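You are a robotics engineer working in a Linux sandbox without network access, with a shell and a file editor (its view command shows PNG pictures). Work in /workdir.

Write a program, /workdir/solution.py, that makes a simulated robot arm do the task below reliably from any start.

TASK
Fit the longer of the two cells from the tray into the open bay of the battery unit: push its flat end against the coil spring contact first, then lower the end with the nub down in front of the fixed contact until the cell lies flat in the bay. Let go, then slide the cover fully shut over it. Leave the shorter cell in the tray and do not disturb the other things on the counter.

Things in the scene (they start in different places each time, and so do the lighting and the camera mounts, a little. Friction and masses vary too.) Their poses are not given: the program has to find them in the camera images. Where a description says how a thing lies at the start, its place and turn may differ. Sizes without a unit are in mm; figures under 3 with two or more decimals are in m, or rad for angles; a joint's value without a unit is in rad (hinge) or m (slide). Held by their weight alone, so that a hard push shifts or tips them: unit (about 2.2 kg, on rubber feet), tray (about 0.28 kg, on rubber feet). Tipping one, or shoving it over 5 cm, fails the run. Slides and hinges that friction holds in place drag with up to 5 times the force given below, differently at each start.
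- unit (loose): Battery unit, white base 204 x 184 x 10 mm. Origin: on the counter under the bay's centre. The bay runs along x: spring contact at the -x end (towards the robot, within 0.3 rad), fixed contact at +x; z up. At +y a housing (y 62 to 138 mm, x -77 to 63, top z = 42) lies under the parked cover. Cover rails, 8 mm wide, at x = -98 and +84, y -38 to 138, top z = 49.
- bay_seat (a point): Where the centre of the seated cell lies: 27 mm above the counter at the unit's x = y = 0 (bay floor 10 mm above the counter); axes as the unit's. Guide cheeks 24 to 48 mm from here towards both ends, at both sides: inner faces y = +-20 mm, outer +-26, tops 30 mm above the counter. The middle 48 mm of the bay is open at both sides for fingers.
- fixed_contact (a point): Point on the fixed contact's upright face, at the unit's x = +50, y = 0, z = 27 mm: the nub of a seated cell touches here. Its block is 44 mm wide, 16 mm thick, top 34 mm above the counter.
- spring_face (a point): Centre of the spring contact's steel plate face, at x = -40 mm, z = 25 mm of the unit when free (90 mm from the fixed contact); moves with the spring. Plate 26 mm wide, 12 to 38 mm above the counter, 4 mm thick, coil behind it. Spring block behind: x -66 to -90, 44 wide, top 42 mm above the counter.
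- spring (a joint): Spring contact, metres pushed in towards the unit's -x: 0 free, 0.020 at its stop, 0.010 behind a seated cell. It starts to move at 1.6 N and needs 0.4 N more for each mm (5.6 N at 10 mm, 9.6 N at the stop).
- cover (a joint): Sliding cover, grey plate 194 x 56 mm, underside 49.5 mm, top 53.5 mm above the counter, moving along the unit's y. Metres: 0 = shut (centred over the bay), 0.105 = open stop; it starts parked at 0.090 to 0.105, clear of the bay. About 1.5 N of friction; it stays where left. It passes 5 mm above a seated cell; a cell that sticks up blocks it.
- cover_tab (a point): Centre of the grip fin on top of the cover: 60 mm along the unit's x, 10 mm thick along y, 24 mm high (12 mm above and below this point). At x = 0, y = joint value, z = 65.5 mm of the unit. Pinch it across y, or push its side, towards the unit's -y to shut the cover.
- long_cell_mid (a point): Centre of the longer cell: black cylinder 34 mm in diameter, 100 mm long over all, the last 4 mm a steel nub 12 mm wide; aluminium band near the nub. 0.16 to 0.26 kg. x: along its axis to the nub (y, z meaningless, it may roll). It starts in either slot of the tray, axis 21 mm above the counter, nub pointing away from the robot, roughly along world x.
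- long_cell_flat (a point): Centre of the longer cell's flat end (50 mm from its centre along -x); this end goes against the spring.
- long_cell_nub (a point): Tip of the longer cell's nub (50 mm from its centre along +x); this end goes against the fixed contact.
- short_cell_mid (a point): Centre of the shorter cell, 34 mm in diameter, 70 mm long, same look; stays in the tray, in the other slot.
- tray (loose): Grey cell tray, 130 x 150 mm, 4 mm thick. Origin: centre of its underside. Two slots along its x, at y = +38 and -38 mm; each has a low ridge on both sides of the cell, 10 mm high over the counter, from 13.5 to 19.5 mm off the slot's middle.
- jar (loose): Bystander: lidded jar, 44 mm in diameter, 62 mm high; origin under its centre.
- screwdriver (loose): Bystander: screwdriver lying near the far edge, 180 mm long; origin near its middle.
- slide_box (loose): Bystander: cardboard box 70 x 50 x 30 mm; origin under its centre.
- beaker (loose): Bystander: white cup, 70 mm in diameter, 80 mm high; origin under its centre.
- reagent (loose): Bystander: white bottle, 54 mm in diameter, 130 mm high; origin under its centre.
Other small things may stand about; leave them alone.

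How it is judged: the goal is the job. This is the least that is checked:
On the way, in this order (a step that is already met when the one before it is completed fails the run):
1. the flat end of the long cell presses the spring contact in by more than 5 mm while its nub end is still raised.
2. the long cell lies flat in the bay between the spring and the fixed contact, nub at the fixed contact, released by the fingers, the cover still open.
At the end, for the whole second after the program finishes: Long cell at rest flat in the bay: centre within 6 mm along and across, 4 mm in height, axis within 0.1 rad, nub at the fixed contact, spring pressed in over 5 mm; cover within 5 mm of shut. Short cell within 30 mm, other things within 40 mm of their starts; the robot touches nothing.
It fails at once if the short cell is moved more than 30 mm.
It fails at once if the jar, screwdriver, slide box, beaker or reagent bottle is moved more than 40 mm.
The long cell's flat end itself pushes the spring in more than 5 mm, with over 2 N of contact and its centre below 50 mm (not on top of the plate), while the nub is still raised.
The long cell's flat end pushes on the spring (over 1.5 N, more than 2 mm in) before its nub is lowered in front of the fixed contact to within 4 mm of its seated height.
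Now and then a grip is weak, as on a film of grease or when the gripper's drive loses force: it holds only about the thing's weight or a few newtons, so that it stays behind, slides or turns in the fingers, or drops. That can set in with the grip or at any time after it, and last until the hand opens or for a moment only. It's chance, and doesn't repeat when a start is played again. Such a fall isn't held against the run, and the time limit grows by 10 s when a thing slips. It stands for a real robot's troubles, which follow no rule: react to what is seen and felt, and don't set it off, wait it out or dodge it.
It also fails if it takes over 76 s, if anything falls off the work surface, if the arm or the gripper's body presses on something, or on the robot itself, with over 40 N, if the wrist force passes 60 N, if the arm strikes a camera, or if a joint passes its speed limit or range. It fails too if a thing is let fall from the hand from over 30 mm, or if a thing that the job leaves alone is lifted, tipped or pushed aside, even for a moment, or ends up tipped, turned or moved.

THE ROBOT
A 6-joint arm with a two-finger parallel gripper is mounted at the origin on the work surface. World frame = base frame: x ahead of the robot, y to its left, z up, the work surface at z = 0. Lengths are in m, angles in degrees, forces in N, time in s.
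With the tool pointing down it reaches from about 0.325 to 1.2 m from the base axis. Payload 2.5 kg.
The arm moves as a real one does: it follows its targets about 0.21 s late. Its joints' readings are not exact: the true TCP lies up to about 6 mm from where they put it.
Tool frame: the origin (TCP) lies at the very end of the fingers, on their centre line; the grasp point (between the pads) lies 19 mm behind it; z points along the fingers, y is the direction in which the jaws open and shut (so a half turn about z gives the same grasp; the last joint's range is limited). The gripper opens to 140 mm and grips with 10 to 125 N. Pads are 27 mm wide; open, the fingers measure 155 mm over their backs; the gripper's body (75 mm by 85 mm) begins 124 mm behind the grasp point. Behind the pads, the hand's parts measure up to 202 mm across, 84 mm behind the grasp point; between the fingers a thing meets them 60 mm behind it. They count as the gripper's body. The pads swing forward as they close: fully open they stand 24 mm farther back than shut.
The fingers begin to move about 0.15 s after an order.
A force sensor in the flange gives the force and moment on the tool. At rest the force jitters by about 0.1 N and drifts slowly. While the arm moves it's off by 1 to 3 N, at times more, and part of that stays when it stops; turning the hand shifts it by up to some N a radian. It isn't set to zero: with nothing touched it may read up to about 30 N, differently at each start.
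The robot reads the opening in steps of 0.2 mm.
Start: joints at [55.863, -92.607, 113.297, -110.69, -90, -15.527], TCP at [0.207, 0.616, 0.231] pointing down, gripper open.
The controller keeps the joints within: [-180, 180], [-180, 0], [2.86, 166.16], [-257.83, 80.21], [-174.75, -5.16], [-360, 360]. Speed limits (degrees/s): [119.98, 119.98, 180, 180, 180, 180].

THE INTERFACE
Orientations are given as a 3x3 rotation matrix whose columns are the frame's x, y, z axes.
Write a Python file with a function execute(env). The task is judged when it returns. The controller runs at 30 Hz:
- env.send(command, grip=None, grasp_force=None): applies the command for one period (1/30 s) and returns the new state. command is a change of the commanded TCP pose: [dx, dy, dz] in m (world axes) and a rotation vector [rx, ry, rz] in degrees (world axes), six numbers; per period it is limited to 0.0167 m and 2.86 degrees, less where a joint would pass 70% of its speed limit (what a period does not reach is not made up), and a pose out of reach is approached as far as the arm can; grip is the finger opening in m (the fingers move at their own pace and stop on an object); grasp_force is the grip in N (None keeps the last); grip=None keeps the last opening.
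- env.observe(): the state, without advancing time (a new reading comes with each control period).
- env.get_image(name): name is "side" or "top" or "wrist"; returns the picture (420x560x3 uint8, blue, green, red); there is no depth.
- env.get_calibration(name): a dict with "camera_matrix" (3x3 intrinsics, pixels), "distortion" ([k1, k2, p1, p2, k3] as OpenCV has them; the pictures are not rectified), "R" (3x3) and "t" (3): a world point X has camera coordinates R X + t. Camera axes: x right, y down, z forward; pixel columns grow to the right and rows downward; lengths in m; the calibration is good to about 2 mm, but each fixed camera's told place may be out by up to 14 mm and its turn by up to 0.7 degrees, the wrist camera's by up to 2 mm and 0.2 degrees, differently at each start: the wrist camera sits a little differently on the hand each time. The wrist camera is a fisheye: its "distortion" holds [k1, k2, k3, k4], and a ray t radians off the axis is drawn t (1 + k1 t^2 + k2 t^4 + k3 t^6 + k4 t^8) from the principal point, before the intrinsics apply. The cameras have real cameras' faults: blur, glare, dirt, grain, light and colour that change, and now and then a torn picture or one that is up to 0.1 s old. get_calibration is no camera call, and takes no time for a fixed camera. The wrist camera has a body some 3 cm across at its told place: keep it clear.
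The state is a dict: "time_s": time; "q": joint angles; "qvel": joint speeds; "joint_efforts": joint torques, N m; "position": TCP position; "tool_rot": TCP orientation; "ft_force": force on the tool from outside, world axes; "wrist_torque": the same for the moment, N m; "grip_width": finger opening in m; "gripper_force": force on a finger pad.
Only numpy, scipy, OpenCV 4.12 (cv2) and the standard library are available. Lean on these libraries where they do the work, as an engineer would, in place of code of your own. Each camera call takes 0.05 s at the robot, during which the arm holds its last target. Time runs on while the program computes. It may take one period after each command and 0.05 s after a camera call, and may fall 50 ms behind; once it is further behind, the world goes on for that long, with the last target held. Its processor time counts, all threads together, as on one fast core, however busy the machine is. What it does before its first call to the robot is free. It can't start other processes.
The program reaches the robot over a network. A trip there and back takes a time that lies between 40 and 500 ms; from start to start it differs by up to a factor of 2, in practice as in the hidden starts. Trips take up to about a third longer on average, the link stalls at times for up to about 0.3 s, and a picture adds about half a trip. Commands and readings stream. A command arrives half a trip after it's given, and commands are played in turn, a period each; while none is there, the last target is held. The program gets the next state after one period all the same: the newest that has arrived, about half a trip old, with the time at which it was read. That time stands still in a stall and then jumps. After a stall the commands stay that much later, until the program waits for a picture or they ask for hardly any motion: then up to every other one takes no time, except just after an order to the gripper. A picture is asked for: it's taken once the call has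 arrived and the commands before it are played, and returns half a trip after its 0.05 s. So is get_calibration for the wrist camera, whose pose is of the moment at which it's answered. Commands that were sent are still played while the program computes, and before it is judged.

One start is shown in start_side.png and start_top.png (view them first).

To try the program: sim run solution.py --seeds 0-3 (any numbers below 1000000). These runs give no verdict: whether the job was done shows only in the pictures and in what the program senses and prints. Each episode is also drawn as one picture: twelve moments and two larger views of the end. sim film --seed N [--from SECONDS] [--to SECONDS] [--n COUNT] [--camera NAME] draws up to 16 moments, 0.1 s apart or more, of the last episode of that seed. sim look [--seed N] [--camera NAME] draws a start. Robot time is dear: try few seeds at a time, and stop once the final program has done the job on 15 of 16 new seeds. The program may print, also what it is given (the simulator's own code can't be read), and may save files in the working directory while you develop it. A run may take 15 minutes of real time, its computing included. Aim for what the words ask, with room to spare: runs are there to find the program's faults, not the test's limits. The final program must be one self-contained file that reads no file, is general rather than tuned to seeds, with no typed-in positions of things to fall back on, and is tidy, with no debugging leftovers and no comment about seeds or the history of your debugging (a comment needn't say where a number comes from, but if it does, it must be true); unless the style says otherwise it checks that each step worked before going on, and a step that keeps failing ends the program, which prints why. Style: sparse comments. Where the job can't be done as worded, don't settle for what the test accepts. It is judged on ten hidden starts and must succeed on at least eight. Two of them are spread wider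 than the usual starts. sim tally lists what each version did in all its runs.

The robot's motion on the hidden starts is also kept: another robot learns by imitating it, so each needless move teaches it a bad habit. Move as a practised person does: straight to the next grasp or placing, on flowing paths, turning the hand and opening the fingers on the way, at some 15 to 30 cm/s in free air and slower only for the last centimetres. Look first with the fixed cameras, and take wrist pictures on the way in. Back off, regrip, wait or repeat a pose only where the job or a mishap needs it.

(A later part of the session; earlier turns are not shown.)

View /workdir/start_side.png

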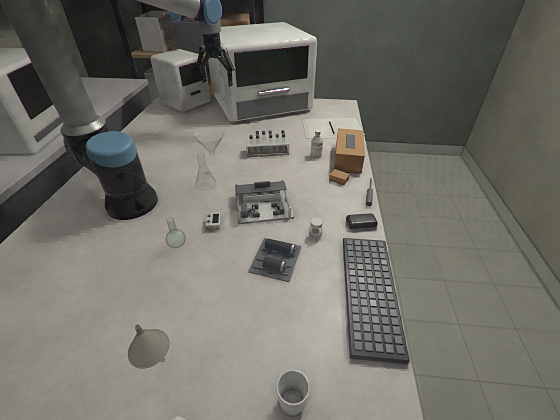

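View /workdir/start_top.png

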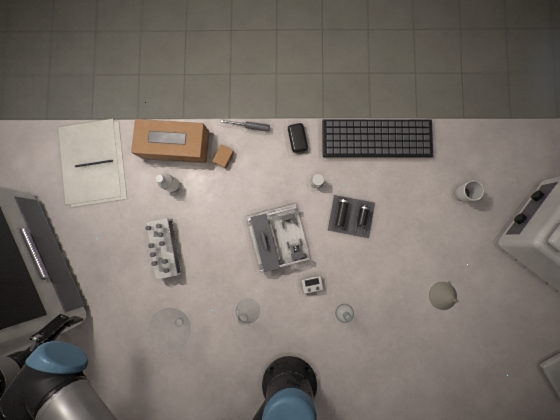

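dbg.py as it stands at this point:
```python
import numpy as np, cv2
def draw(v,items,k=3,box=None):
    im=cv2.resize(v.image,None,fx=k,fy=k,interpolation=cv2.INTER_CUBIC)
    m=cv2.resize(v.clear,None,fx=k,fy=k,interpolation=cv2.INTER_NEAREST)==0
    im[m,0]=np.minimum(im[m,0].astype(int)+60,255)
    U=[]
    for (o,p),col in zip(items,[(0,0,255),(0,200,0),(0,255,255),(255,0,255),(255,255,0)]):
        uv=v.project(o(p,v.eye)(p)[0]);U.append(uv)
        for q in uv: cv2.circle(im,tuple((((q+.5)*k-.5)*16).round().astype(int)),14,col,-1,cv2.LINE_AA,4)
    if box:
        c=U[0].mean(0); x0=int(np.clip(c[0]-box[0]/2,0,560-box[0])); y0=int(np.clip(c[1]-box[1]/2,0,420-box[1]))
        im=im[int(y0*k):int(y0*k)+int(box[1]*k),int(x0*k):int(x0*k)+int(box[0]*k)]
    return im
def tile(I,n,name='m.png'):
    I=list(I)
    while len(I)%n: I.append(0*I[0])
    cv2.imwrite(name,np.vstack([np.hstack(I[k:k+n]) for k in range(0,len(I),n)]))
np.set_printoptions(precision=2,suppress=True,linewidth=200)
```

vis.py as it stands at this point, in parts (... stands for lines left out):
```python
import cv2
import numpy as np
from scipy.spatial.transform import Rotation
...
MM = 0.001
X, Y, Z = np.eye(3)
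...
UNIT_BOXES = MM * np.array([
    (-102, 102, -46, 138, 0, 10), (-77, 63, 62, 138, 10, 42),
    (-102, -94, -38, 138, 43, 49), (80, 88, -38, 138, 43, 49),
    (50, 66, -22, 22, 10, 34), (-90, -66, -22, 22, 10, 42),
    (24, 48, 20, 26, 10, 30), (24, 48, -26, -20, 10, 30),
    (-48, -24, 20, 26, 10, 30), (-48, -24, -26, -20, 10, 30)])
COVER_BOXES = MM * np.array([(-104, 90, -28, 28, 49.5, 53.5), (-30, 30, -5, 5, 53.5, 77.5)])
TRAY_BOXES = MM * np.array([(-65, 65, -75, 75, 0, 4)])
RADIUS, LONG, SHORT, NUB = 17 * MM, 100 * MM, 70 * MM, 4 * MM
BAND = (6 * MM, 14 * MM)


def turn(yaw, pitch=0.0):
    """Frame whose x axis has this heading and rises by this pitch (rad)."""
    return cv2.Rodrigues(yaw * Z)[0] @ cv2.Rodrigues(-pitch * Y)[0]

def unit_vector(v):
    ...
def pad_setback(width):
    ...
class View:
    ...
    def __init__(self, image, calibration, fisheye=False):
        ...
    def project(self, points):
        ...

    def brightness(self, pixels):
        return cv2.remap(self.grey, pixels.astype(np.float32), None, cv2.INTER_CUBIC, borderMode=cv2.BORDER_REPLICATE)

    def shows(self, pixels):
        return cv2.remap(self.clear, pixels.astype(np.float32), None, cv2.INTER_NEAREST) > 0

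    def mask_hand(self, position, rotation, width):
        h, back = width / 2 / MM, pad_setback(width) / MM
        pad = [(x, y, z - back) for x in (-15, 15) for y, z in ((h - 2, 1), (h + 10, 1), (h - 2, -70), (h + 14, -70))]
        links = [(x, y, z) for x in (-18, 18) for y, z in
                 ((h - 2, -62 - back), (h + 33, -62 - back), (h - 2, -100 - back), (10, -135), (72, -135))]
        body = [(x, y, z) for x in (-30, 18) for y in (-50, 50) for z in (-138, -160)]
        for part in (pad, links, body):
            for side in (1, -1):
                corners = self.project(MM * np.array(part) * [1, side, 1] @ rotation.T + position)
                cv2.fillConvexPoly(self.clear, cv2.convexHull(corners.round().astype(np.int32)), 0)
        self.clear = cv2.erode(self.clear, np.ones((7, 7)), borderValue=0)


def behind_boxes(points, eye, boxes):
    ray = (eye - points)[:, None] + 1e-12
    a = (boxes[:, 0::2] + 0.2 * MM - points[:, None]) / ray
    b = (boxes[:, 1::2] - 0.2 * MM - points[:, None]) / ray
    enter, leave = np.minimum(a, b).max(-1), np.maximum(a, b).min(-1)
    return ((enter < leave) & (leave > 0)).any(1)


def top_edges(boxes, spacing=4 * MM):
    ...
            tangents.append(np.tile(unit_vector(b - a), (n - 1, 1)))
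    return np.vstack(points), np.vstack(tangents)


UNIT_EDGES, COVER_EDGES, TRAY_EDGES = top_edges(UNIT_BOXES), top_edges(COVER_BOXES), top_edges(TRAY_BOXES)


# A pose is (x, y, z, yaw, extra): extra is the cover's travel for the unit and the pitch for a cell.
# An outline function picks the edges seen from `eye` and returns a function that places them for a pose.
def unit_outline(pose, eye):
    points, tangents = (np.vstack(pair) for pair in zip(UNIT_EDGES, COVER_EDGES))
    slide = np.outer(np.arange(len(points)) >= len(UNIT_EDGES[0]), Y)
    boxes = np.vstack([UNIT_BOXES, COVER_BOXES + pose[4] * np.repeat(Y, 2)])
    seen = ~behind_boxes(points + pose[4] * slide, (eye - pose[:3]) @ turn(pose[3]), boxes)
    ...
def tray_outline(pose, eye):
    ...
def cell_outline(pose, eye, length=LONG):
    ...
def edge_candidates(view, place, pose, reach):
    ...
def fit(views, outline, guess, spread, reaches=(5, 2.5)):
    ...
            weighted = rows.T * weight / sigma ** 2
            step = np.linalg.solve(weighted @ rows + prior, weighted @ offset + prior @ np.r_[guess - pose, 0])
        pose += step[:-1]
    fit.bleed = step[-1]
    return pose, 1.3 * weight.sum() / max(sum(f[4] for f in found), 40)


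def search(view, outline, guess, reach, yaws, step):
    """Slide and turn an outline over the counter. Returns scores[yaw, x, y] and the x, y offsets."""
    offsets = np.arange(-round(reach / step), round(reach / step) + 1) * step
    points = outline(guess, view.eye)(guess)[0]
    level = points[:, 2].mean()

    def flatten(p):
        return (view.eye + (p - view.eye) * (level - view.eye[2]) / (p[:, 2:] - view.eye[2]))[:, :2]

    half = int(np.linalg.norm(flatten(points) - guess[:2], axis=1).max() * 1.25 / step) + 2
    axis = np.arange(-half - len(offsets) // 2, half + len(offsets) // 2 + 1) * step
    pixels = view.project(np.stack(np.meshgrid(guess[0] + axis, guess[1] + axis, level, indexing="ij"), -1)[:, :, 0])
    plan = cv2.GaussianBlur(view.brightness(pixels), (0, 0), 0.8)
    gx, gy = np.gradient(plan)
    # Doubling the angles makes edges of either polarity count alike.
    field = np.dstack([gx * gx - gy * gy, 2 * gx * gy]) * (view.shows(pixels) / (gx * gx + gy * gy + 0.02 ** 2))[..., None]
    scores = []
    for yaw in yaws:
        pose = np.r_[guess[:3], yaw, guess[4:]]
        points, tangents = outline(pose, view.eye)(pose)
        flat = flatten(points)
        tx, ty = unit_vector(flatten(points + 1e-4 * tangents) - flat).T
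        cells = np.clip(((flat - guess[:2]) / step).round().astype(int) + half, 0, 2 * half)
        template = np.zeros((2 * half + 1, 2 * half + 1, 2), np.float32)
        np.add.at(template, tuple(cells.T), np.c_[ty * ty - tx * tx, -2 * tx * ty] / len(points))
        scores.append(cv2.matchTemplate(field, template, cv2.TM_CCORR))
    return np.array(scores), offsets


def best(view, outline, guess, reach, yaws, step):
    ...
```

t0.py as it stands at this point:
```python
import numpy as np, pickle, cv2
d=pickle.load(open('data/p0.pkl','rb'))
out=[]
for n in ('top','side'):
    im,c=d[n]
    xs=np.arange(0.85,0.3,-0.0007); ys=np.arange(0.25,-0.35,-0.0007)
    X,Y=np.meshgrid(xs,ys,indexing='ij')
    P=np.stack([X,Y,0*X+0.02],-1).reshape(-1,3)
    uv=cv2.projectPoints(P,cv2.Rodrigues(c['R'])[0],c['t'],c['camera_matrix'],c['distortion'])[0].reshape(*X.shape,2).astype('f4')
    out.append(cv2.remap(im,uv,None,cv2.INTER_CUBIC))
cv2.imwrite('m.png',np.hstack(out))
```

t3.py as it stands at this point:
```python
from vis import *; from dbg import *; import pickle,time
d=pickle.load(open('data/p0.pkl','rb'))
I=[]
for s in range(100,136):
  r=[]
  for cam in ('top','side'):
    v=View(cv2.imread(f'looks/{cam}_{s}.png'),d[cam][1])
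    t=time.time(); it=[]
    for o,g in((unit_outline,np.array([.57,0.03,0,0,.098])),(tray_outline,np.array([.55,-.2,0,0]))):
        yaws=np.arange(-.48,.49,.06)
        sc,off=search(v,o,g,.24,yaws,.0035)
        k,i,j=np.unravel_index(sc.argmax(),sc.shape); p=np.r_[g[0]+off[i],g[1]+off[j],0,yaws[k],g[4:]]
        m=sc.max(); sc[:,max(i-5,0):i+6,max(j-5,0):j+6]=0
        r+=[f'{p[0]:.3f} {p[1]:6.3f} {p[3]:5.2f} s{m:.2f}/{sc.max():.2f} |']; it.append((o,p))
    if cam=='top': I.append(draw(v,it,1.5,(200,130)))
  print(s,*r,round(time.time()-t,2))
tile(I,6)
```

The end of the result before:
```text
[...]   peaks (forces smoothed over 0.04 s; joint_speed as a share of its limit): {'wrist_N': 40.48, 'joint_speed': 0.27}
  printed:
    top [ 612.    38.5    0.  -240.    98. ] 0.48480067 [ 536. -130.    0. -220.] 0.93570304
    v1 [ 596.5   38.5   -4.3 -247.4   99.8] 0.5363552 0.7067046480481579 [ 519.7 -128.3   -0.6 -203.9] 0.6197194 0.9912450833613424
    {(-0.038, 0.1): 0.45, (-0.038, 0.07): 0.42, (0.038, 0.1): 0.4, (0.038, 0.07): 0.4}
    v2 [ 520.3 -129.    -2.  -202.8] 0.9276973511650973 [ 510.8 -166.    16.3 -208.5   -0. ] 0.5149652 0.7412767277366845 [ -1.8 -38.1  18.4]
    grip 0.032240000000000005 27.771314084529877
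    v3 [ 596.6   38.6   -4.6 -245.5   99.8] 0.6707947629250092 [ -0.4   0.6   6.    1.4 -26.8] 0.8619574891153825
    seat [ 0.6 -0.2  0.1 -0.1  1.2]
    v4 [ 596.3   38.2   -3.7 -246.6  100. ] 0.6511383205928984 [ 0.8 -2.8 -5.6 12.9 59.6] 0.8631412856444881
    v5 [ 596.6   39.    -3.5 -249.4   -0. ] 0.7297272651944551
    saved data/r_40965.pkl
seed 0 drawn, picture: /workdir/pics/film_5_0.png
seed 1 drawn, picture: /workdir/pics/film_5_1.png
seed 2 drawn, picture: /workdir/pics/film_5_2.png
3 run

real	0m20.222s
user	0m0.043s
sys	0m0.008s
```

```bash
cd /workdir; cat >> dbg.py <<'E'
import pickle
def load(name,M):
    log,pics,cal=pickle.load(open(f'data/{name}.pkl','rb'))
    c,s=cal['wrist']; m=c['R']@s['tool_rot'],c['R']@s['position']+c['t']; V=[]
    for n,im,s in pics:
        if n=='wrist':
            R=m[0]@s['tool_rot'].T; v=M.View(im,dict(c,R=R,t=m[1]-R@s['position']),True); v.mask_hand(s['position'],s['tool_rot'],s['grip_width'])
        else: v=M.View(im,cal[n][0])
        v.s=s; a=s['tool_rot'][:,0]; v.hand=np.r_[s['position'],np.arctan2(a[1],a[0]),np.arcsin(a[2])]; V.append(v)
    return log,V
def trace(log,t0=0,t1=None,W=1700,H=420):
    S=[l[2] for l in log]; t=np.array([s['time_s'] for s in S]); t1=t1 or t[-1]
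    F=np.array([s['ft_force'] for s in S]); F=F-F[np.searchsorted(t,t0)]; P=np.array([s['position'] for s in S])
    v=np.array([np.linalg.norm(l[0][:3])*30 for l in log])
    im=np.full((H,W,3),255,'u1'); X=lambda a:(a-t0)/(t1-t0)*W; Y=lambda a:H*.72-a*H/55
    for k in range(-15,40,5): cv2.line(im,(0,int(Y(k))),(W,int(Y(k))),(225,)*3); cv2.putText(im,str(k),(0,int(Y(k))),0,.4,0)
    for k in range(int(t0),int(t1)+1): cv2.line(im,(int(X(k)),0),(int(X(k)),H),(225,)*3); cv2.putText(im,str(k),(int(X(k)),H-3),0,.4,0)
    for y,c in ((F[:,0],(0,0,255)),(F[:,1],(0,160,0)),(F[:,2],(255,0,0)),(P[:,2]*200,(0,0,0)),(v*100,(180,180,180)),(np.array([s['gripper_force'] for s in S]),(255,0,255)),(np.array([s['grip_width'] for s in S])*500,(0,170,255))):
        cv2.polylines(im,[np.c_[X(t),Y(y)].astype('i4')],False,c,1,cv2.LINE_AA)
    return im
E
python3 -c "
import vis; from dbg import *
D=[load(f'a_{s}',vis) for s in range(3)]
tile([trace(d[0],8) for d in D],1,'m2.png')
tile([v.image for d in D for v in d[1][2:6]],4)
"
```

View /workdir/m.png

View /workdir/m2.png

View /workdir/pics/film_5_2.png

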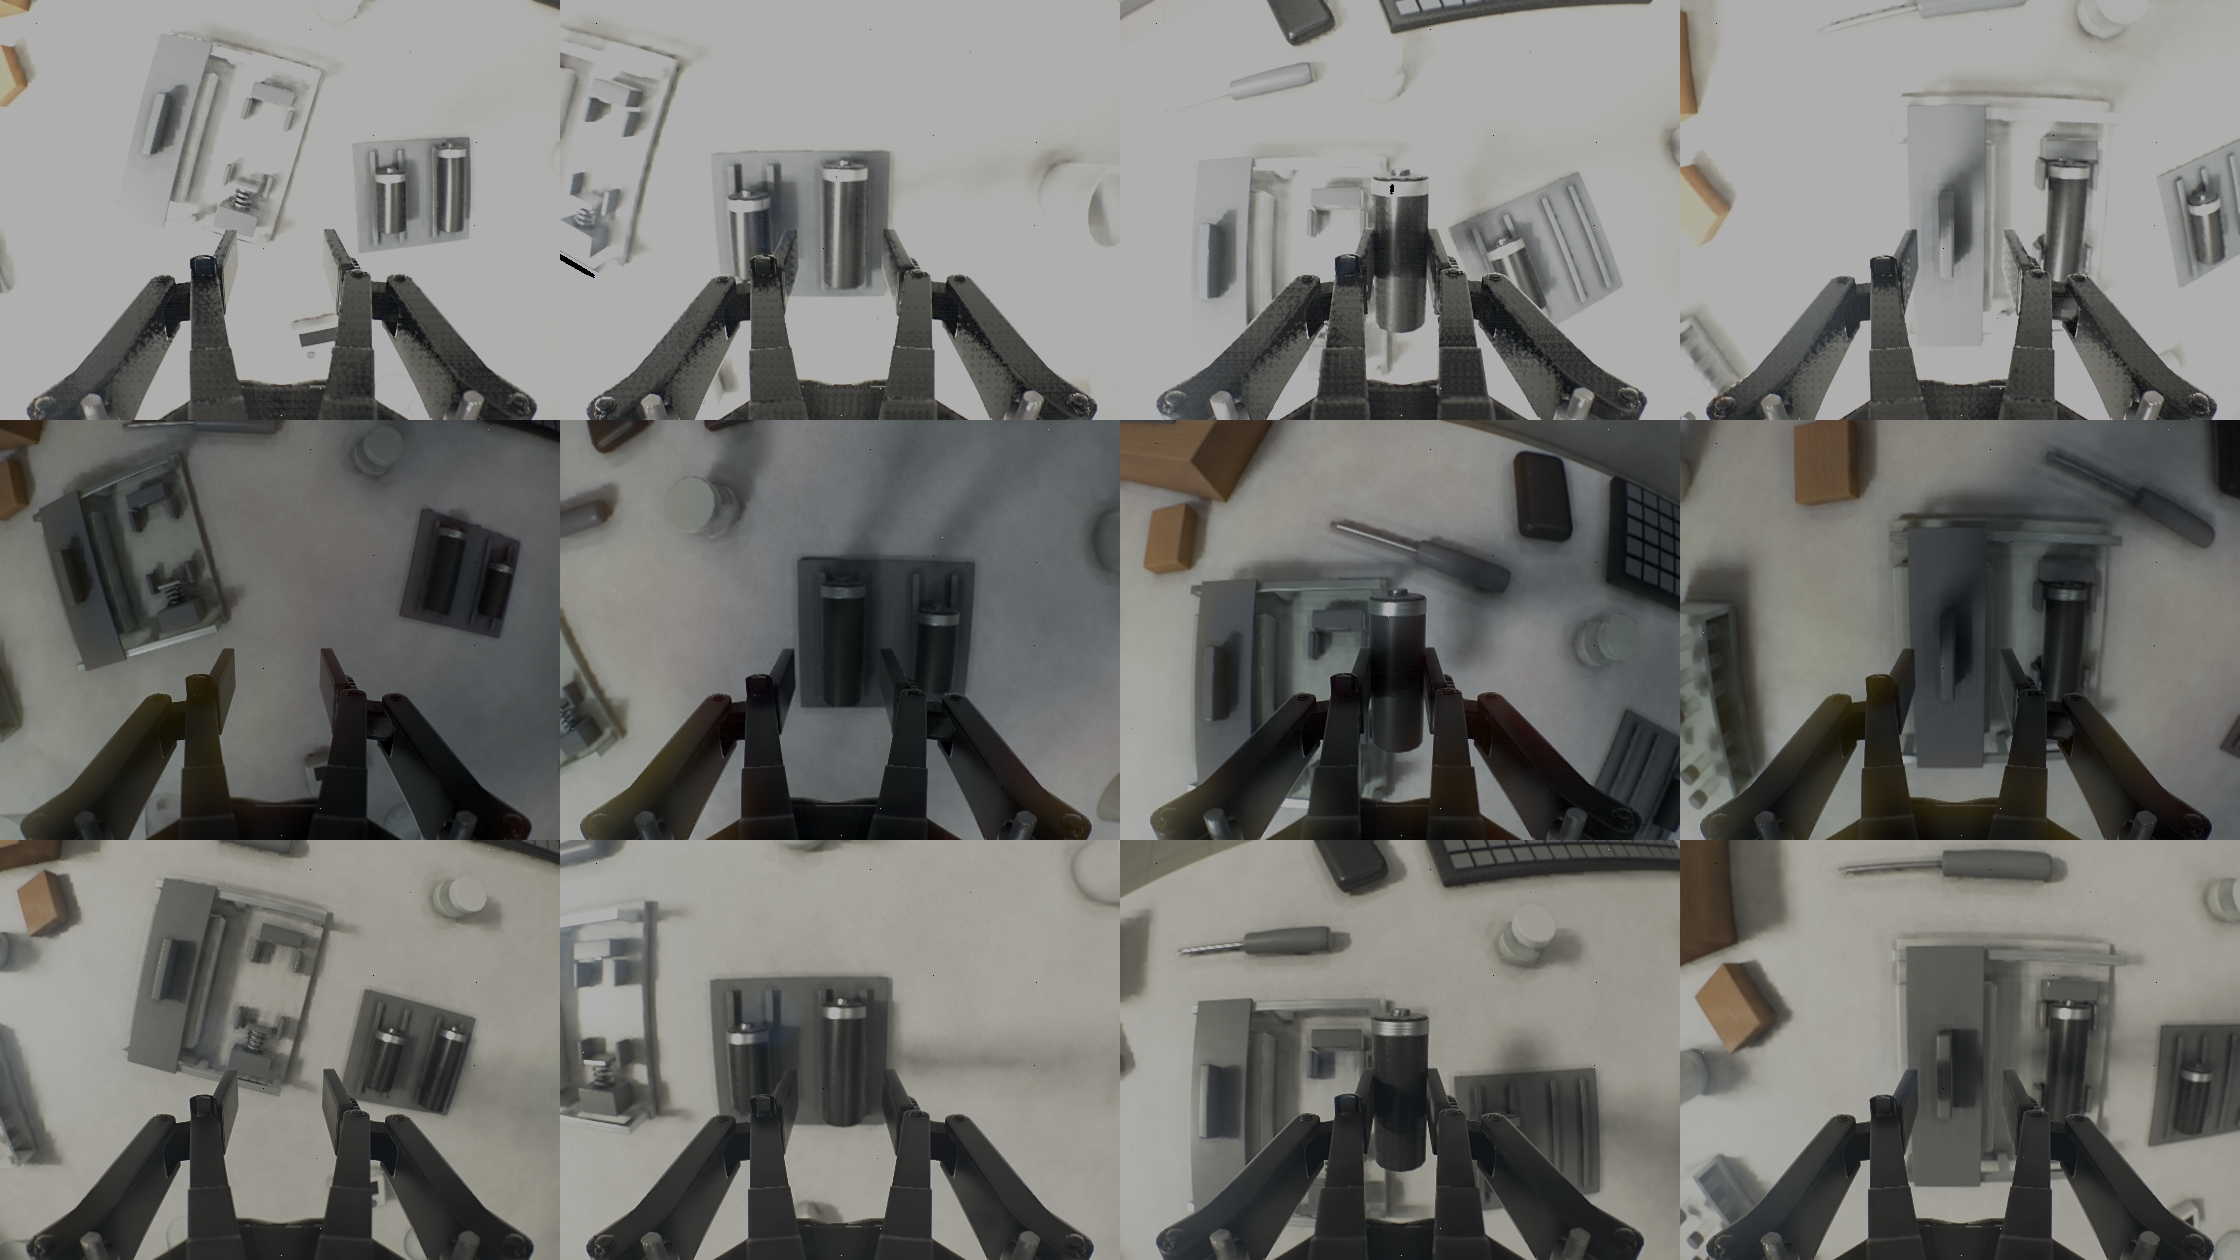

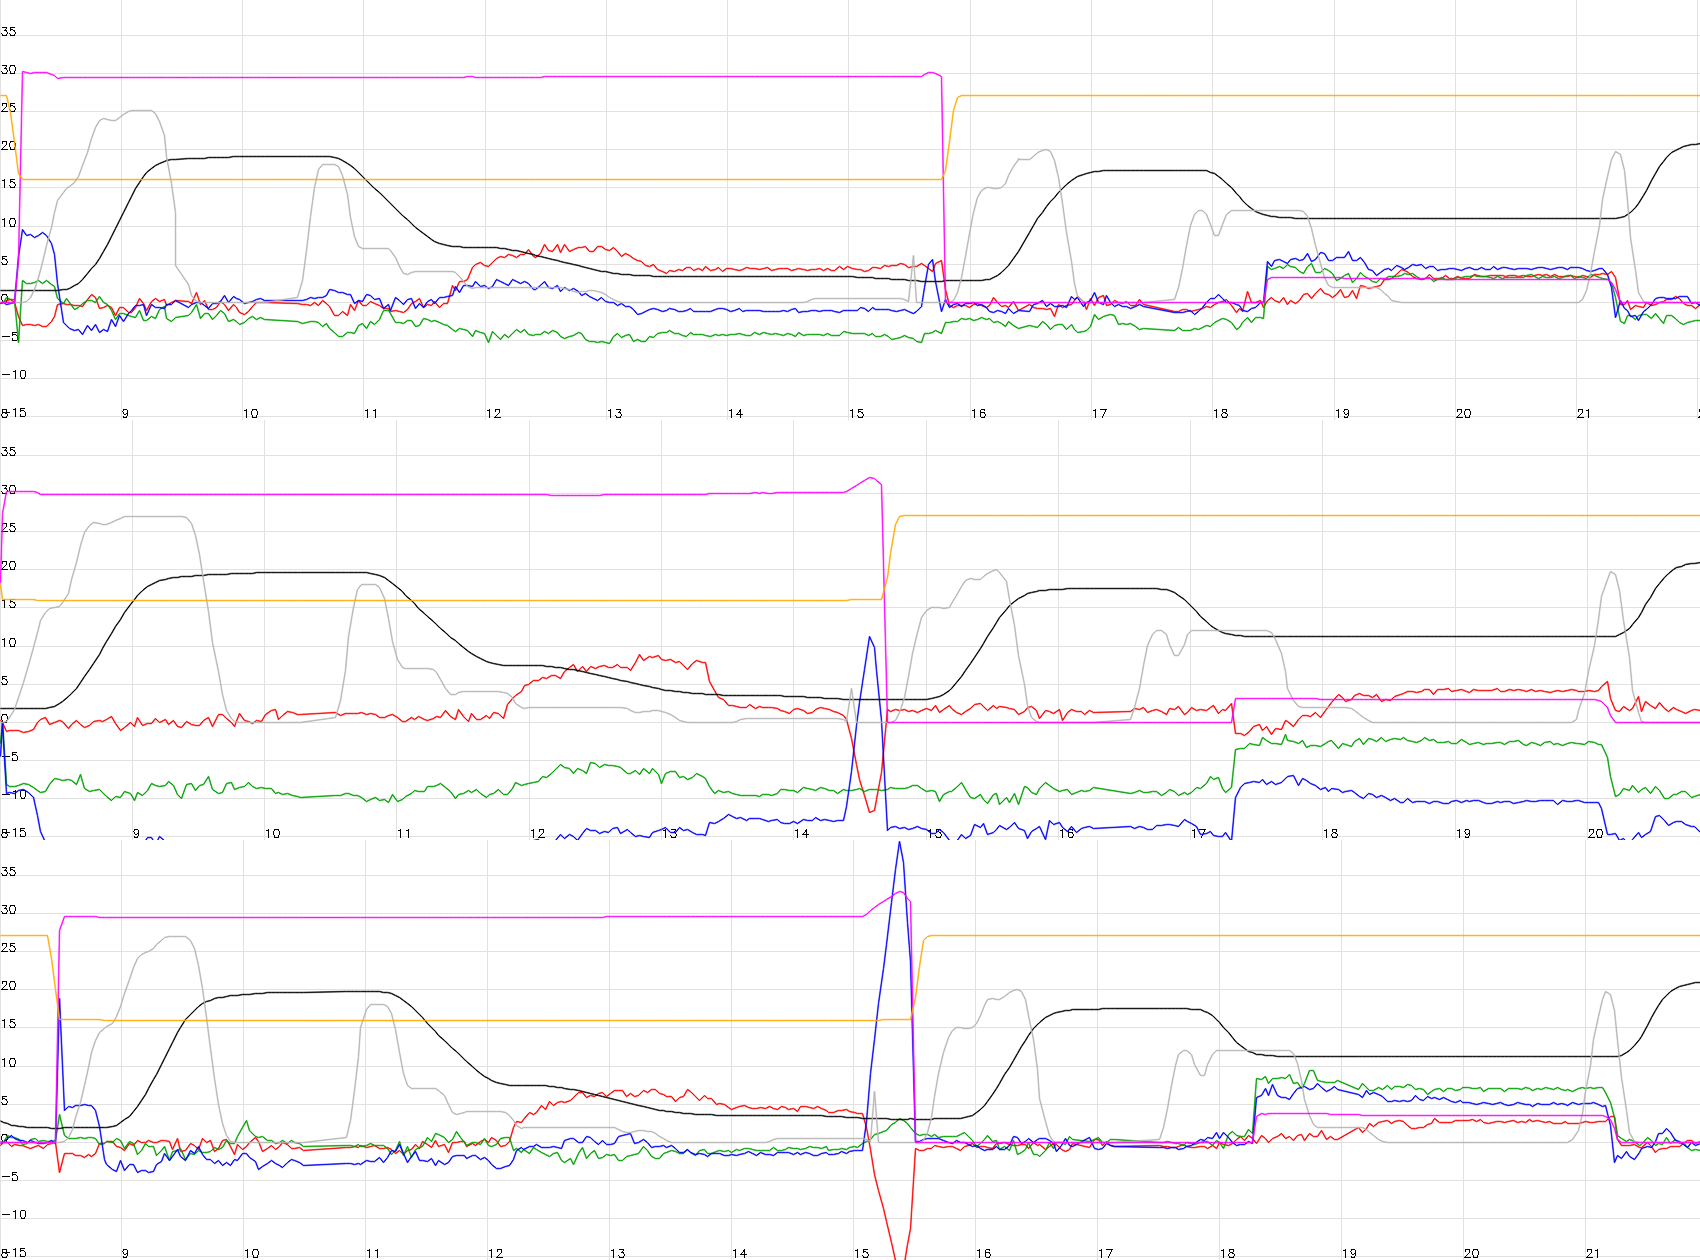

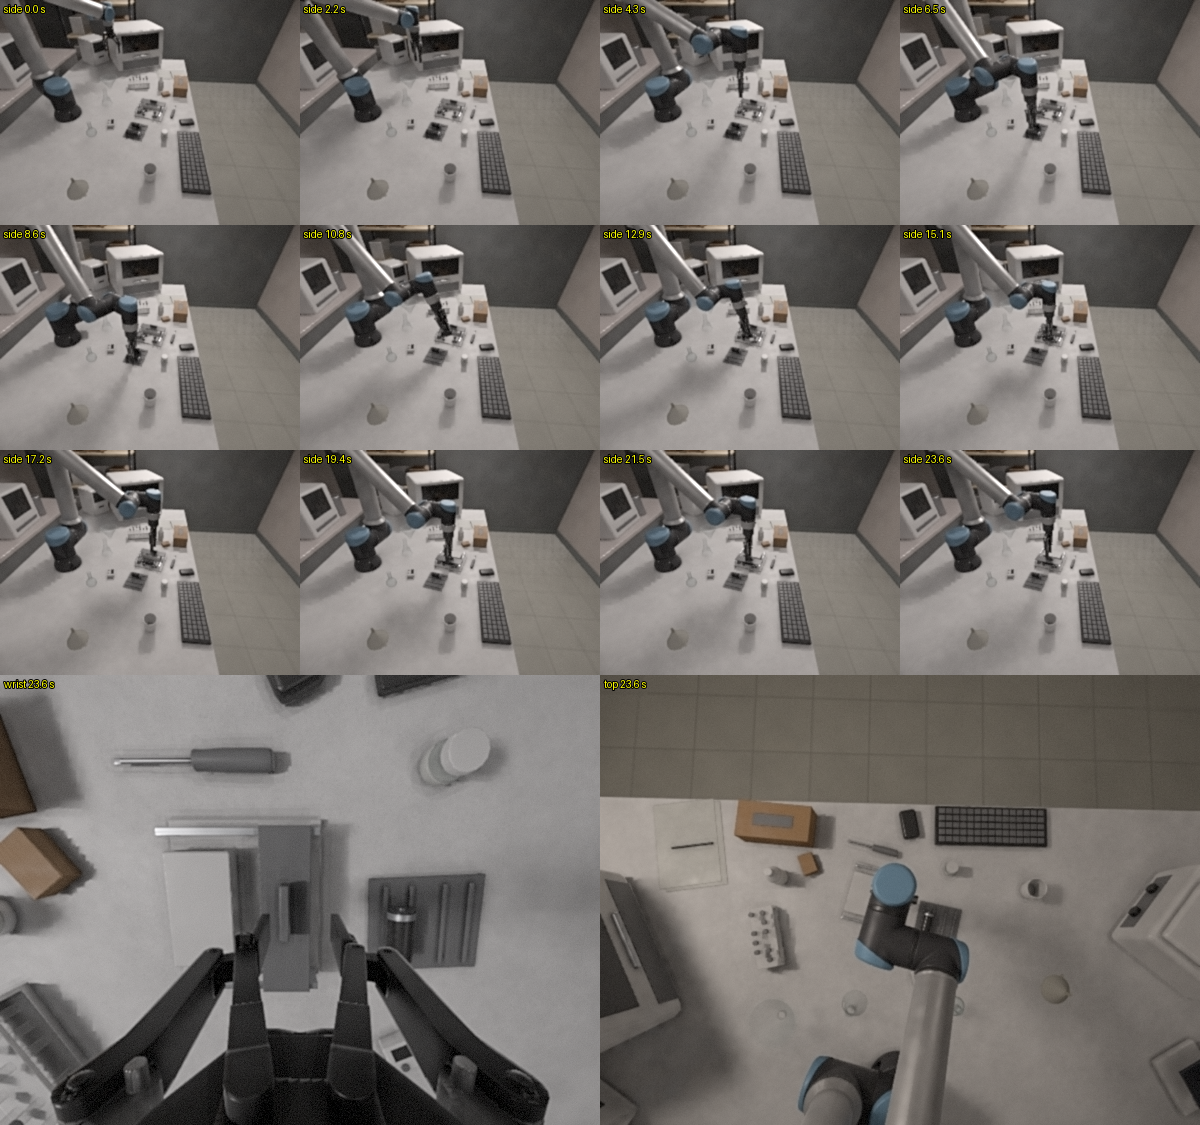

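```bash
cd /workdir; cat > t5.py <<'E'
import vis
from vis import *; from dbg import *
exec(open('ctl.py').read())
U={0:[573.8,-2.2,-5.4,-290.9,98.8],1:[621.5,120.5,-4.4,266.6,97.5],2:[596.6,38.6,-4.6,-245.5,99.8]}
I=[]
for s in range(3):
    log,V=load(f'a_{s}',vis); u=np.array(U[s])*MM
    for v in V[2:]: v.image=np.clip((v.image/np.percentile(v.image,97))**.7*255,0,255).astype('u1')
    c,f=fit([V[4]],cell_outline,cell_in(V[4].hand,np.array([0,0,.007,0,0])),[.004,.003,.002,.02,.03],(8,4,2.5))
    I.append(draw(V[4],[(cell_outline,c),(unit_outline,u)],4)[150*4:340*4,170*4:330*4])
    I.append(draw(V[5],[(cell_outline,on(u,z=.027)),(unit_outline,u)],4)[90*4:280*4,290*4:450*4])
tile(I[::2]+I[1::2],3)
E
python3 t5.py
```

View /workdir/m.png

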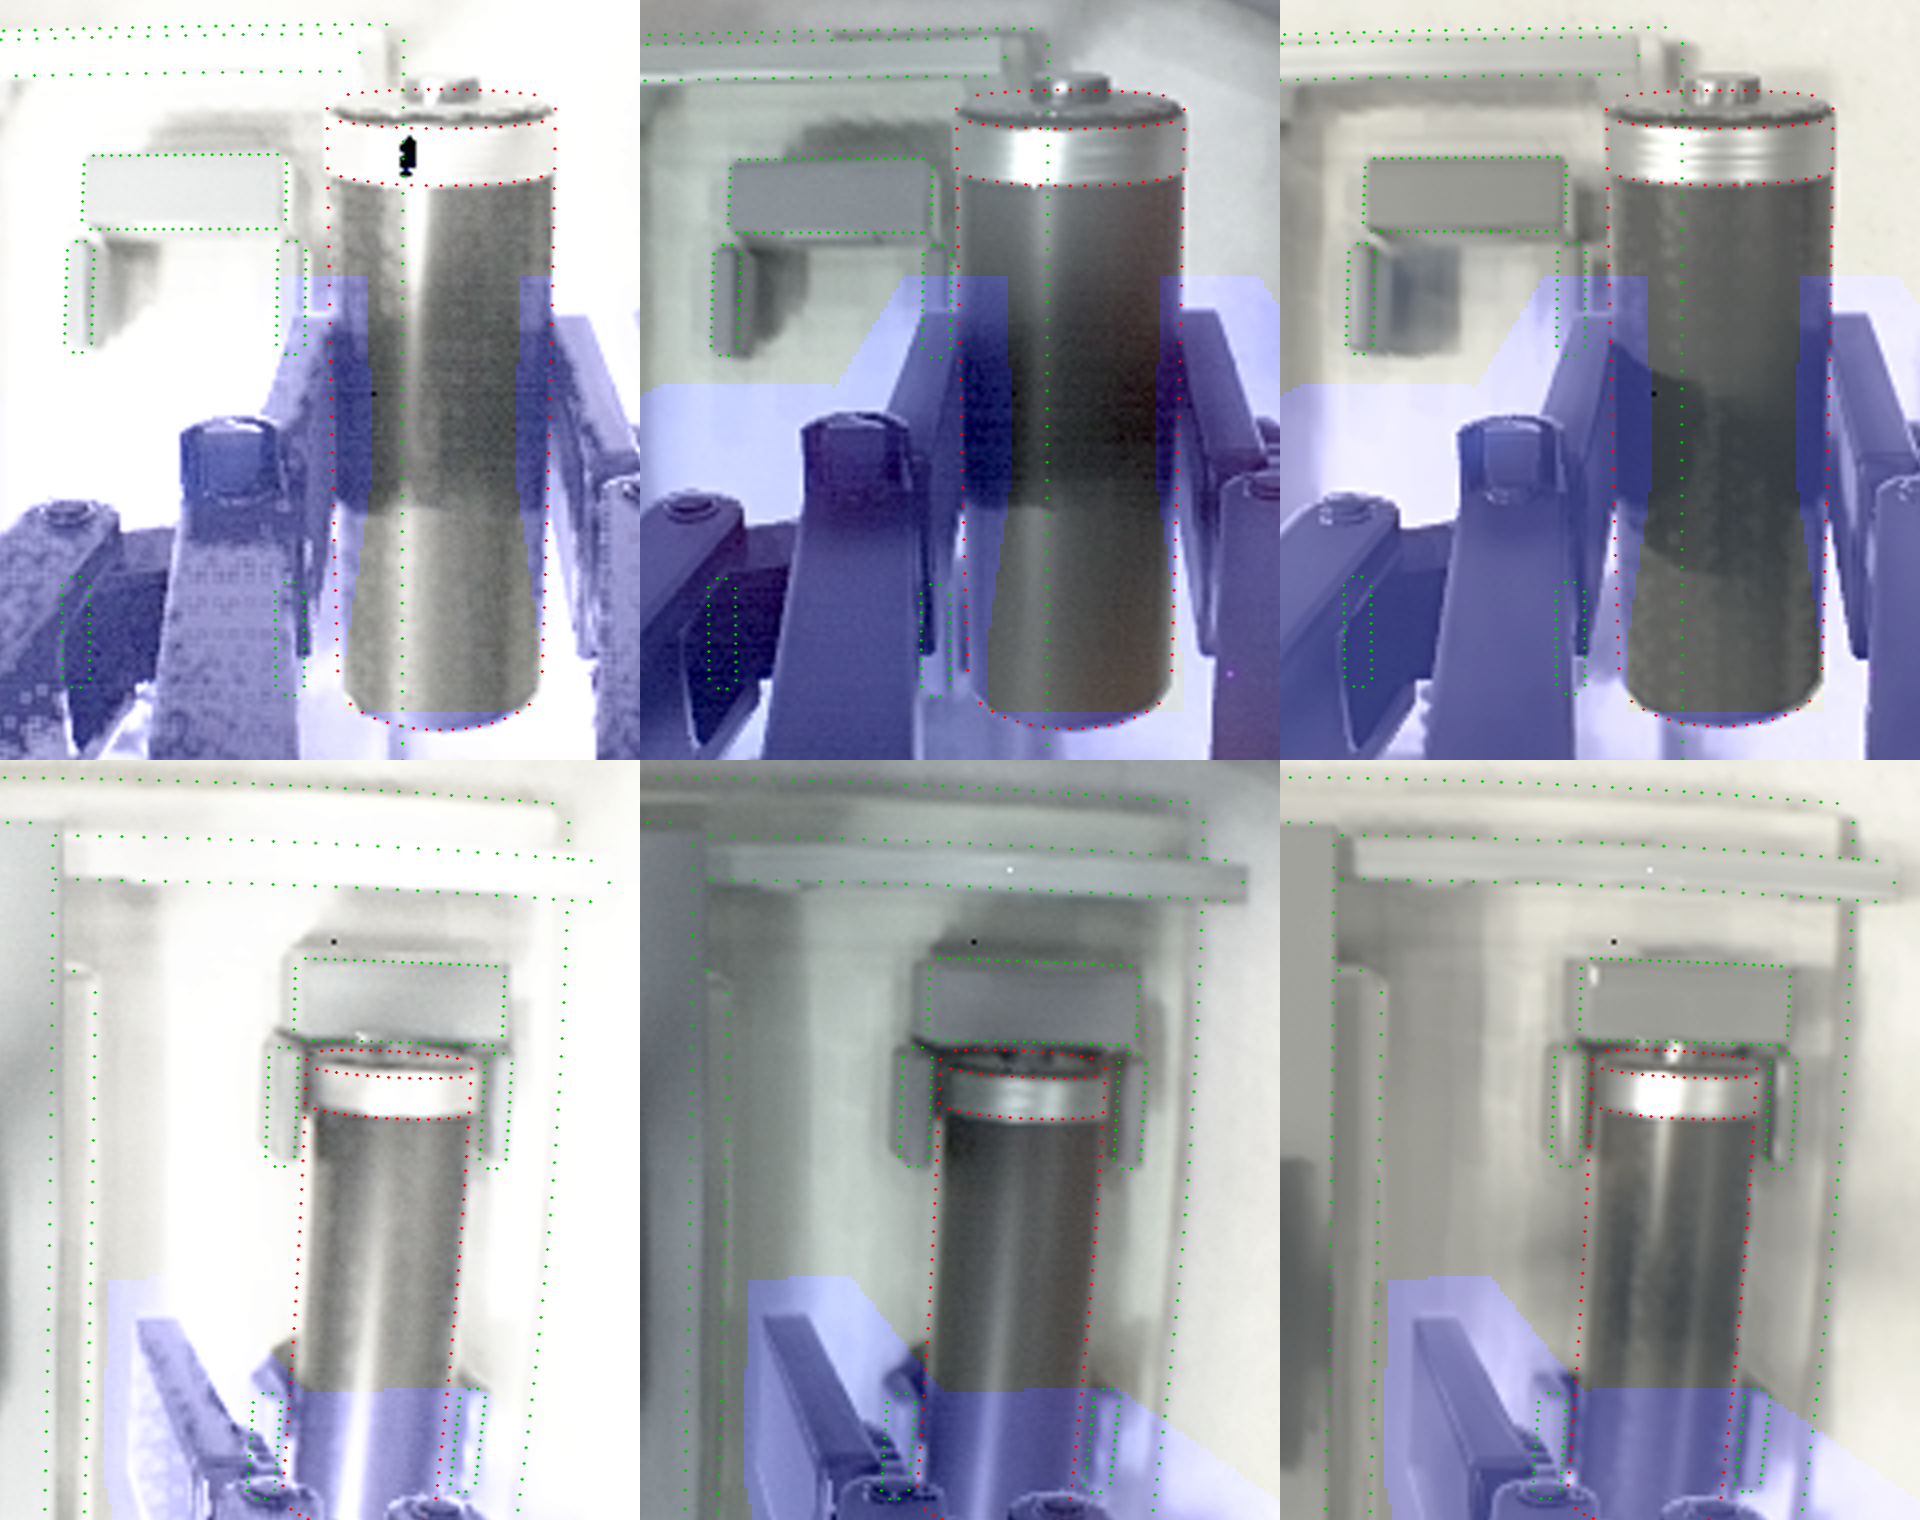

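```bash
cd /workdir; python3 - <<'E'
s=open('vis.py').read()
a=s.index('    def mask_hand'); b=s.index('def behind_boxes')
s=s[:a]+'''    def mask(self, points):
        hull = cv2.convexHull(self.project(points).round().astype(np.int32))
        cv2.fillConvexPoly(self.clear, hull, 0)
        cv2.polylines(self.clear, [hull], True, 0, 5)

    def mask_hand(self, position, rotation, width):
        h, back = width / 2 / MM, pad_setback(width) / MM
        pad = [(x, y, z - back) for x in (-14, 14) for y, z in ((h, 0), (h + 9, 0), (h, -70), (h + 14, -70))]
        links = [(x, y, z) for x in (-18, 16) for y, z in
                 ((h + 2, -64 - back), (h + 33, -68 - back), (h, -100 - back), (h / 2, -150), (72, -140))]
        body = [(x, y, z) for x in (-30, 10) for y in (-50, 50) for z in (-148, -170)]
        for part in (pad, links, body):
            for side in (1, -1):
                self.mask(MM * np.array(part) * [1, side, 1] @ rotation.T + position)


'''+s[b:]
a=s.index('# A pose is'); 
s=s[:a]+'''# A pose is (x, y, z, yaw, extra): extra is the cover's travel for the unit and the pitch for all else.
# An outline picks the edges seen from `eye` and returns a function that places them for a pose.
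# Where `dark` is set, the darker side of each edge is on the left of its tangent.
def placer(points, tangents, dark=True):
    return lambda p: (points @ turn(*p[3:]).T + p[:3], tangents @ turn(*p[3:]).T, dark)


def unit_outline(pose, eye):
    points, tangents = (np.vstack(pair) for pair in zip(UNIT_EDGES, COVER_EDGES))
    slide = np.outer(np.arange(len(points)) >= len(UNIT_EDGES[0]), Y)
    boxes = np.vstack([UNIT_BOXES, COVER_BOXES + pose[4] * np.repeat(Y, 2)])
    seen = ~behind_boxes(points + pose[4] * slide, (eye - pose[:3]) @ turn(pose[3]), boxes)
    return lambda p: placer((points + p[4] * slide)[seen], tangents[seen], False)(p[:4])


def tray_outline(pose, eye):
    return placer(*TRAY_EDGES)


def pads_outline(pose, eye, width):
    inner, outer = width / 2 + 0.9 * MM, width / 2 + 7.5 * MM
    heights = np.linspace(2 * MM, 30 * MM, 20) + pad_setback(width)
    edges = ((inner, -Z), (outer, Z), (-inner, Z), (-outer, -Z))
    return placer(np.array([(13.5 * MM, y, z) for y, _ in edges for z in heights]),
                  np.array([tangent for _, tangent in edges for _ in heights]))


def cell_outline(pose, eye, length=LONG, sides=True):
    eye = (eye - pose[:3]) @ turn(*pose[3:])
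    facing = np.arctan2(eye[2], eye[1])
    tip = length / 2
    flat, shoulder = -tip + 0.3 * MM, tip - NUB - 0.8 * MM
    points, tangents = [], []
    for x, sense, far in ((flat, 1, eye[0] < flat), (tip - BAND[1], -1, False),
                          (tip - BAND[0], 1, False), (shoulder, -1, eye[0] > shoulder)):
        angles = facing + np.arcsin(np.linspace(-0.85, 0.85, 15)) + np.pi * far
        points.append(np.c_[np.full(len(angles), x), RADIUS * np.cos(angles), RADIUS * np.sin(angles)])
        tangents.append(np.c_[0 * angles, -np.sin(angles), np.cos(angles)] * (-sense if far else sense))
    along = np.arange(flat + 2 * MM, tip - BAND[1], 3 * MM)
    for sense in (-1, 1) if sides else ():
        angle = facing + sense * np.arccos(RADIUS / max(np.hypot(*eye[1:]), 2 * RADIUS))
        points.append(np.outer(along, X) + (RADIUS - 0.4 * MM) * (np.cos(angle) * Y + np.sin(angle) * Z))
        tangents.append(np.tile(sense * X, (len(along), 1)))
    return placer(np.vstack(points), np.vstack(tangents))


def edge_candidates(view, place, pose, reach):
    """Image edges within `reach` pixels of each outline point, with the points' Jacobian."""
    points, tangents, dark = place(pose)
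    pixels = view.project(points)
    along = unit_vector(view.project(points + 1e-4 * tangents) - pixels)
    normal = along[:, ::-1] * [-1, 1]
    jacobian = np.stack([((view.project(place(pose + d)[0]) - pixels) * normal).sum(1) / 1e-5
                         for d in 1e-5 * np.eye(len(pose))], 1)
    steps = np.arange(-reach - 1, reach + 1.1, 0.5)
    line = pixels[:, None] + steps[:, None] * normal[:, None]
    profile = sum(view.brightness(line + k * along[:, None]) for k in (-1, 0, 1)) / 3
    slope = np.gradient(profile, 0.5, axis=1) / (profile.mean(1, keepdims=True) + 0.2)
    size = slope if dark else np.abs(slope)
    before, here, after = size[:, :-2], size[:, 1:-1], size[:, 2:]
    shown = view.shows(pixels[:, None])
    i, j = np.nonzero((here > before) & (here >= after) & (here > 0.004) & shown & view.shows(line)[:, 1:-1])
    before, here, after = before[i, j], here[i, j], after[i, j]
    offset = steps[j + 1] + 0.25 * (after - before) / (2 * here - before - after + 1e-9)
    strength = here ** 2 / (here ** 2 + 0.02 ** 2)
    return i, offset, strength, np.c_[jacobian[i], np.sign(slope[i, j + 1])], shown.sum()


'''+s[s.index('def fit('):s.index('def search(')]+'''def search(view, outline, guess, reach, turns, step, count=1):
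    """Slide and turn an outline about a guess. Returns the best distinct poses, each with its score."""
    points, _, dark = outline(guess, view.eye)(guess)
    level = points[:, 2].mean()

    def flatten(p):
        return (view.eye + (p - view.eye) * (level - view.eye[2]) / (p[:, 2:] - view.eye[2]))[:, :2] - guess[:2]

    half, span = int(1.25 * np.linalg.norm(flatten(points), axis=1).max() / step) + 2, round(reach / step)
    axis = np.arange(-half - span, half + span + 1) * step
    pixels = view.project(np.dstack(np.meshgrid(guess[0] + axis, guess[1] + axis, level, indexing="ij")))
    plan = cv2.GaussianBlur(view.brightness(pixels), (0, 0), 0.8)
    gradient = np.dstack(np.gradient(plan)) @ [1, 1j] / (plan + 0.2)
    # Squaring the complex gradient makes edges of either polarity count alike.
    power = 1 if dark else 2
    field = (gradient / np.hypot(np.abs(gradient), 0.025)) ** power * view.shows(pixels)
    field = np.dstack([field.real, field.imag]).astype(np.float32)
    poses = guess + np.outer(turns, [0, 0, 0, 1, 0])
    scores = []
    for pose in poses:
        points, tangents, _ = outline(pose, view.eye)(pose)
        normals = (unit_vector(flatten(points + 1e-4 * tangents) - flatten(points)) @ [-1j, 1]) ** power
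        cells = np.clip((flatten(points) / step).round().astype(int) + half, 0, 2 * half)
        template = np.zeros((2 * half + 1, 2 * half + 1, 2), np.float32)
        np.add.at(template, tuple(cells.T), np.c_[normals.real, normals.imag] / len(points))
        scores.append(cv2.matchTemplate(field, template, cv2.TM_CCORR))
    which, scores = np.argmax(scores, 0), np.max(scores, 0)
    found = []
    for _ in range(count):
        _, score, _, (j, i) = cv2.minMaxLoc(scores)
        found.append((poses[which[i, j]] + np.r_[i - span, j - span, 0, 0, 0] * step, score))
        cv2.circle(scores, (j, i), int(0.02 / step), -1, -1)
    return found
'''
s=s.replace('BAND = (6 * MM','BAND = (5.7 * MM')
open('vis.py','w').write(s)
E
cat > t6.py <<'E'
import vis
from vis import *; from dbg import *
exec(open('ctl.py').read())
def ends(view, pose, length, shifts):
    points, tangents, _ = cell_outline(pose, view.eye, length, False)(pose)
    points = points[:30] + np.outer(shifts, turn(*pose[3:])[:, 0])[:, None]
    pixels = view.project(points)
    normal = unit_vector(view.project(points + 1e-4 * tangents[:30]) - pixels)[..., ::-1] * [-1, 1]
    c = np.log((view.brightness(pixels + 1.5 * normal) + .05) / (view.brightness(pixels - 1.5 * normal) + .05))
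    c = np.tanh(np.median(c.reshape(-1, 2, 15), axis=2) / .2)
    return c.mean(1)
def darklen(view, pose):
    eye = (view.eye - pose[:3]) @ turn(*pose[3:]); a = np.arctan2(eye[2], eye[1]) + np.linspace(-.7, .7, 9)
    x = np.arange(-56, 57) * MM
    P = (np.outer(x, X)[:, None] + RADIUS * np.c_[0 * a, np.cos(a), np.sin(a)]) @ turn(*pose[3:]).T + pose[:3]
    b = np.log(view.brightness(view.project(P)) + .05)
    b = b - np.median(b[38:64], 0)
    d = np.median(b, 1)
    return np.clip(1.5 - d / .15, 0, 1).sum()
sh=np.arange(-16,17)*MM
def dec(v,tray):
    e={(y,L):ends(v,on(tray,0,y,.021),L,sh) for y in(-.038,.038) for L in (LONG,SHORT)}
    m=e[.038,LONG].max()+e[-.038,SHORT].max()-e[-.038,LONG].max()-e[.038,SHORT].max()
    y=.038*np.sign(m)
    return f'{m:5.2f} {darklen(v,on(tray,0,.038,.021))-darklen(v,on(tray,0,-.038,.021)):4.0f} ({e[y,LONG].argmax()-16:3d} {e[-y,SHORT].argmax()-16:3d})'
d=pickle.load(open('data/p0.pkl','rb'))
if __name__=='__main__':
  for s in range(100,136):
    r=[]
    for cam in ('top','side'):
        v=View(cv2.imread(f'looks/{cam}_{s}.png'),d[cam][1])
        (t,sc),(_,s2)=search(v,tray_outline,np.array([.55,-.1,0,0,0]),.4,np.arange(-1,1.01,.06),.0035,2)
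        t,f=fit([v],tray_outline,t,[.005,.005,0,.05,0],(2,))
        r.append(f'{t[3]:5.2f} {sc:.2f}/{s2:.2f} '+dec(v,t))
    print(s,*r,sep=' | ')
  T={0:[522.3,-187.1,-5,94.3,0],1:[591.1,-229.7,-5.6,-186.5,0],2:[520.3,-129,-2,-202.8,0]}
  U={0:[573.8,-2.2,-5.4,-290.9,98.8],1:[621.5,120.5,-4.4,266.6,97.5],2:[596.6,38.6,-4.6,-245.5,99.8]}
  for s in range(3):
    log,V=load(f'a_{s}',vis); t=np.array(T[s])*MM;u=np.array(U[s])*MM
    t,f=fit(V[2:4],tray_outline,t,[.005,.005,.005,.03,0])
    print(s,t*1e3,f,dec(V[2],t))
    c=search(V[3],cell_outline,on(t,0,.038 if s==1 else -.038,.021),.02,[0],.001)[0][0]
    c,f=fit(V[2:4],cell_outline,c,[.005,.005,.005,.03,0]);print('  cell',c*1e3,f,hold_of(c,t)*1e3)
    c,f=fit([V[4]],cell_outline,cell_in(V[4].hand,np.array([0,0,.007,0,0])),[.004,.003,.004,.02,.1],(8,4,2.5));print('  held',hold_of(c,V[4].hand)*1e3,f)
    c,f=fit([V[5]],cell_outline,on(u,z=.027),[.004,.001,.004,.01,.1]);print('  seat',hold_of(c,on(u,z=.027))*1e3,f)
    for v in (V[2],V[3],V[5],V[6]):
        v.clear[:]=1
        p,f=fit([v],lambda p,e:pads_outline(p,e,v.s['grip_width']),v.hand,[0,.002,.002,0,0]);print('  pads',hold_of(p,v.hand)*1e3,f,fit.bleed)
E
python3 t6.py
```

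```text
Traceback (most recent call last):
  File "/workdir/t6.py", line 34, in <module>
    r.append(f'{t[3]:5.2f} {sc:.2f}/{s2:.2f} '+dec(v,t))
                                               ~~~^^^^^
  File "/workdir/t6.py", line 25, in dec
    return f'{m:5.2f} {darklen(v,on(tray,0,.038,.021))-darklen(v,on(tray,0,-.038,.021)):4.0f} ({e[y,LONG].argmax()-16:3d} {e[-y,SHORT].argmax()-16:3d})'
                                                                                                ~^^^^^^^^
KeyError: (np.float32(-0.038), 0.1)
```

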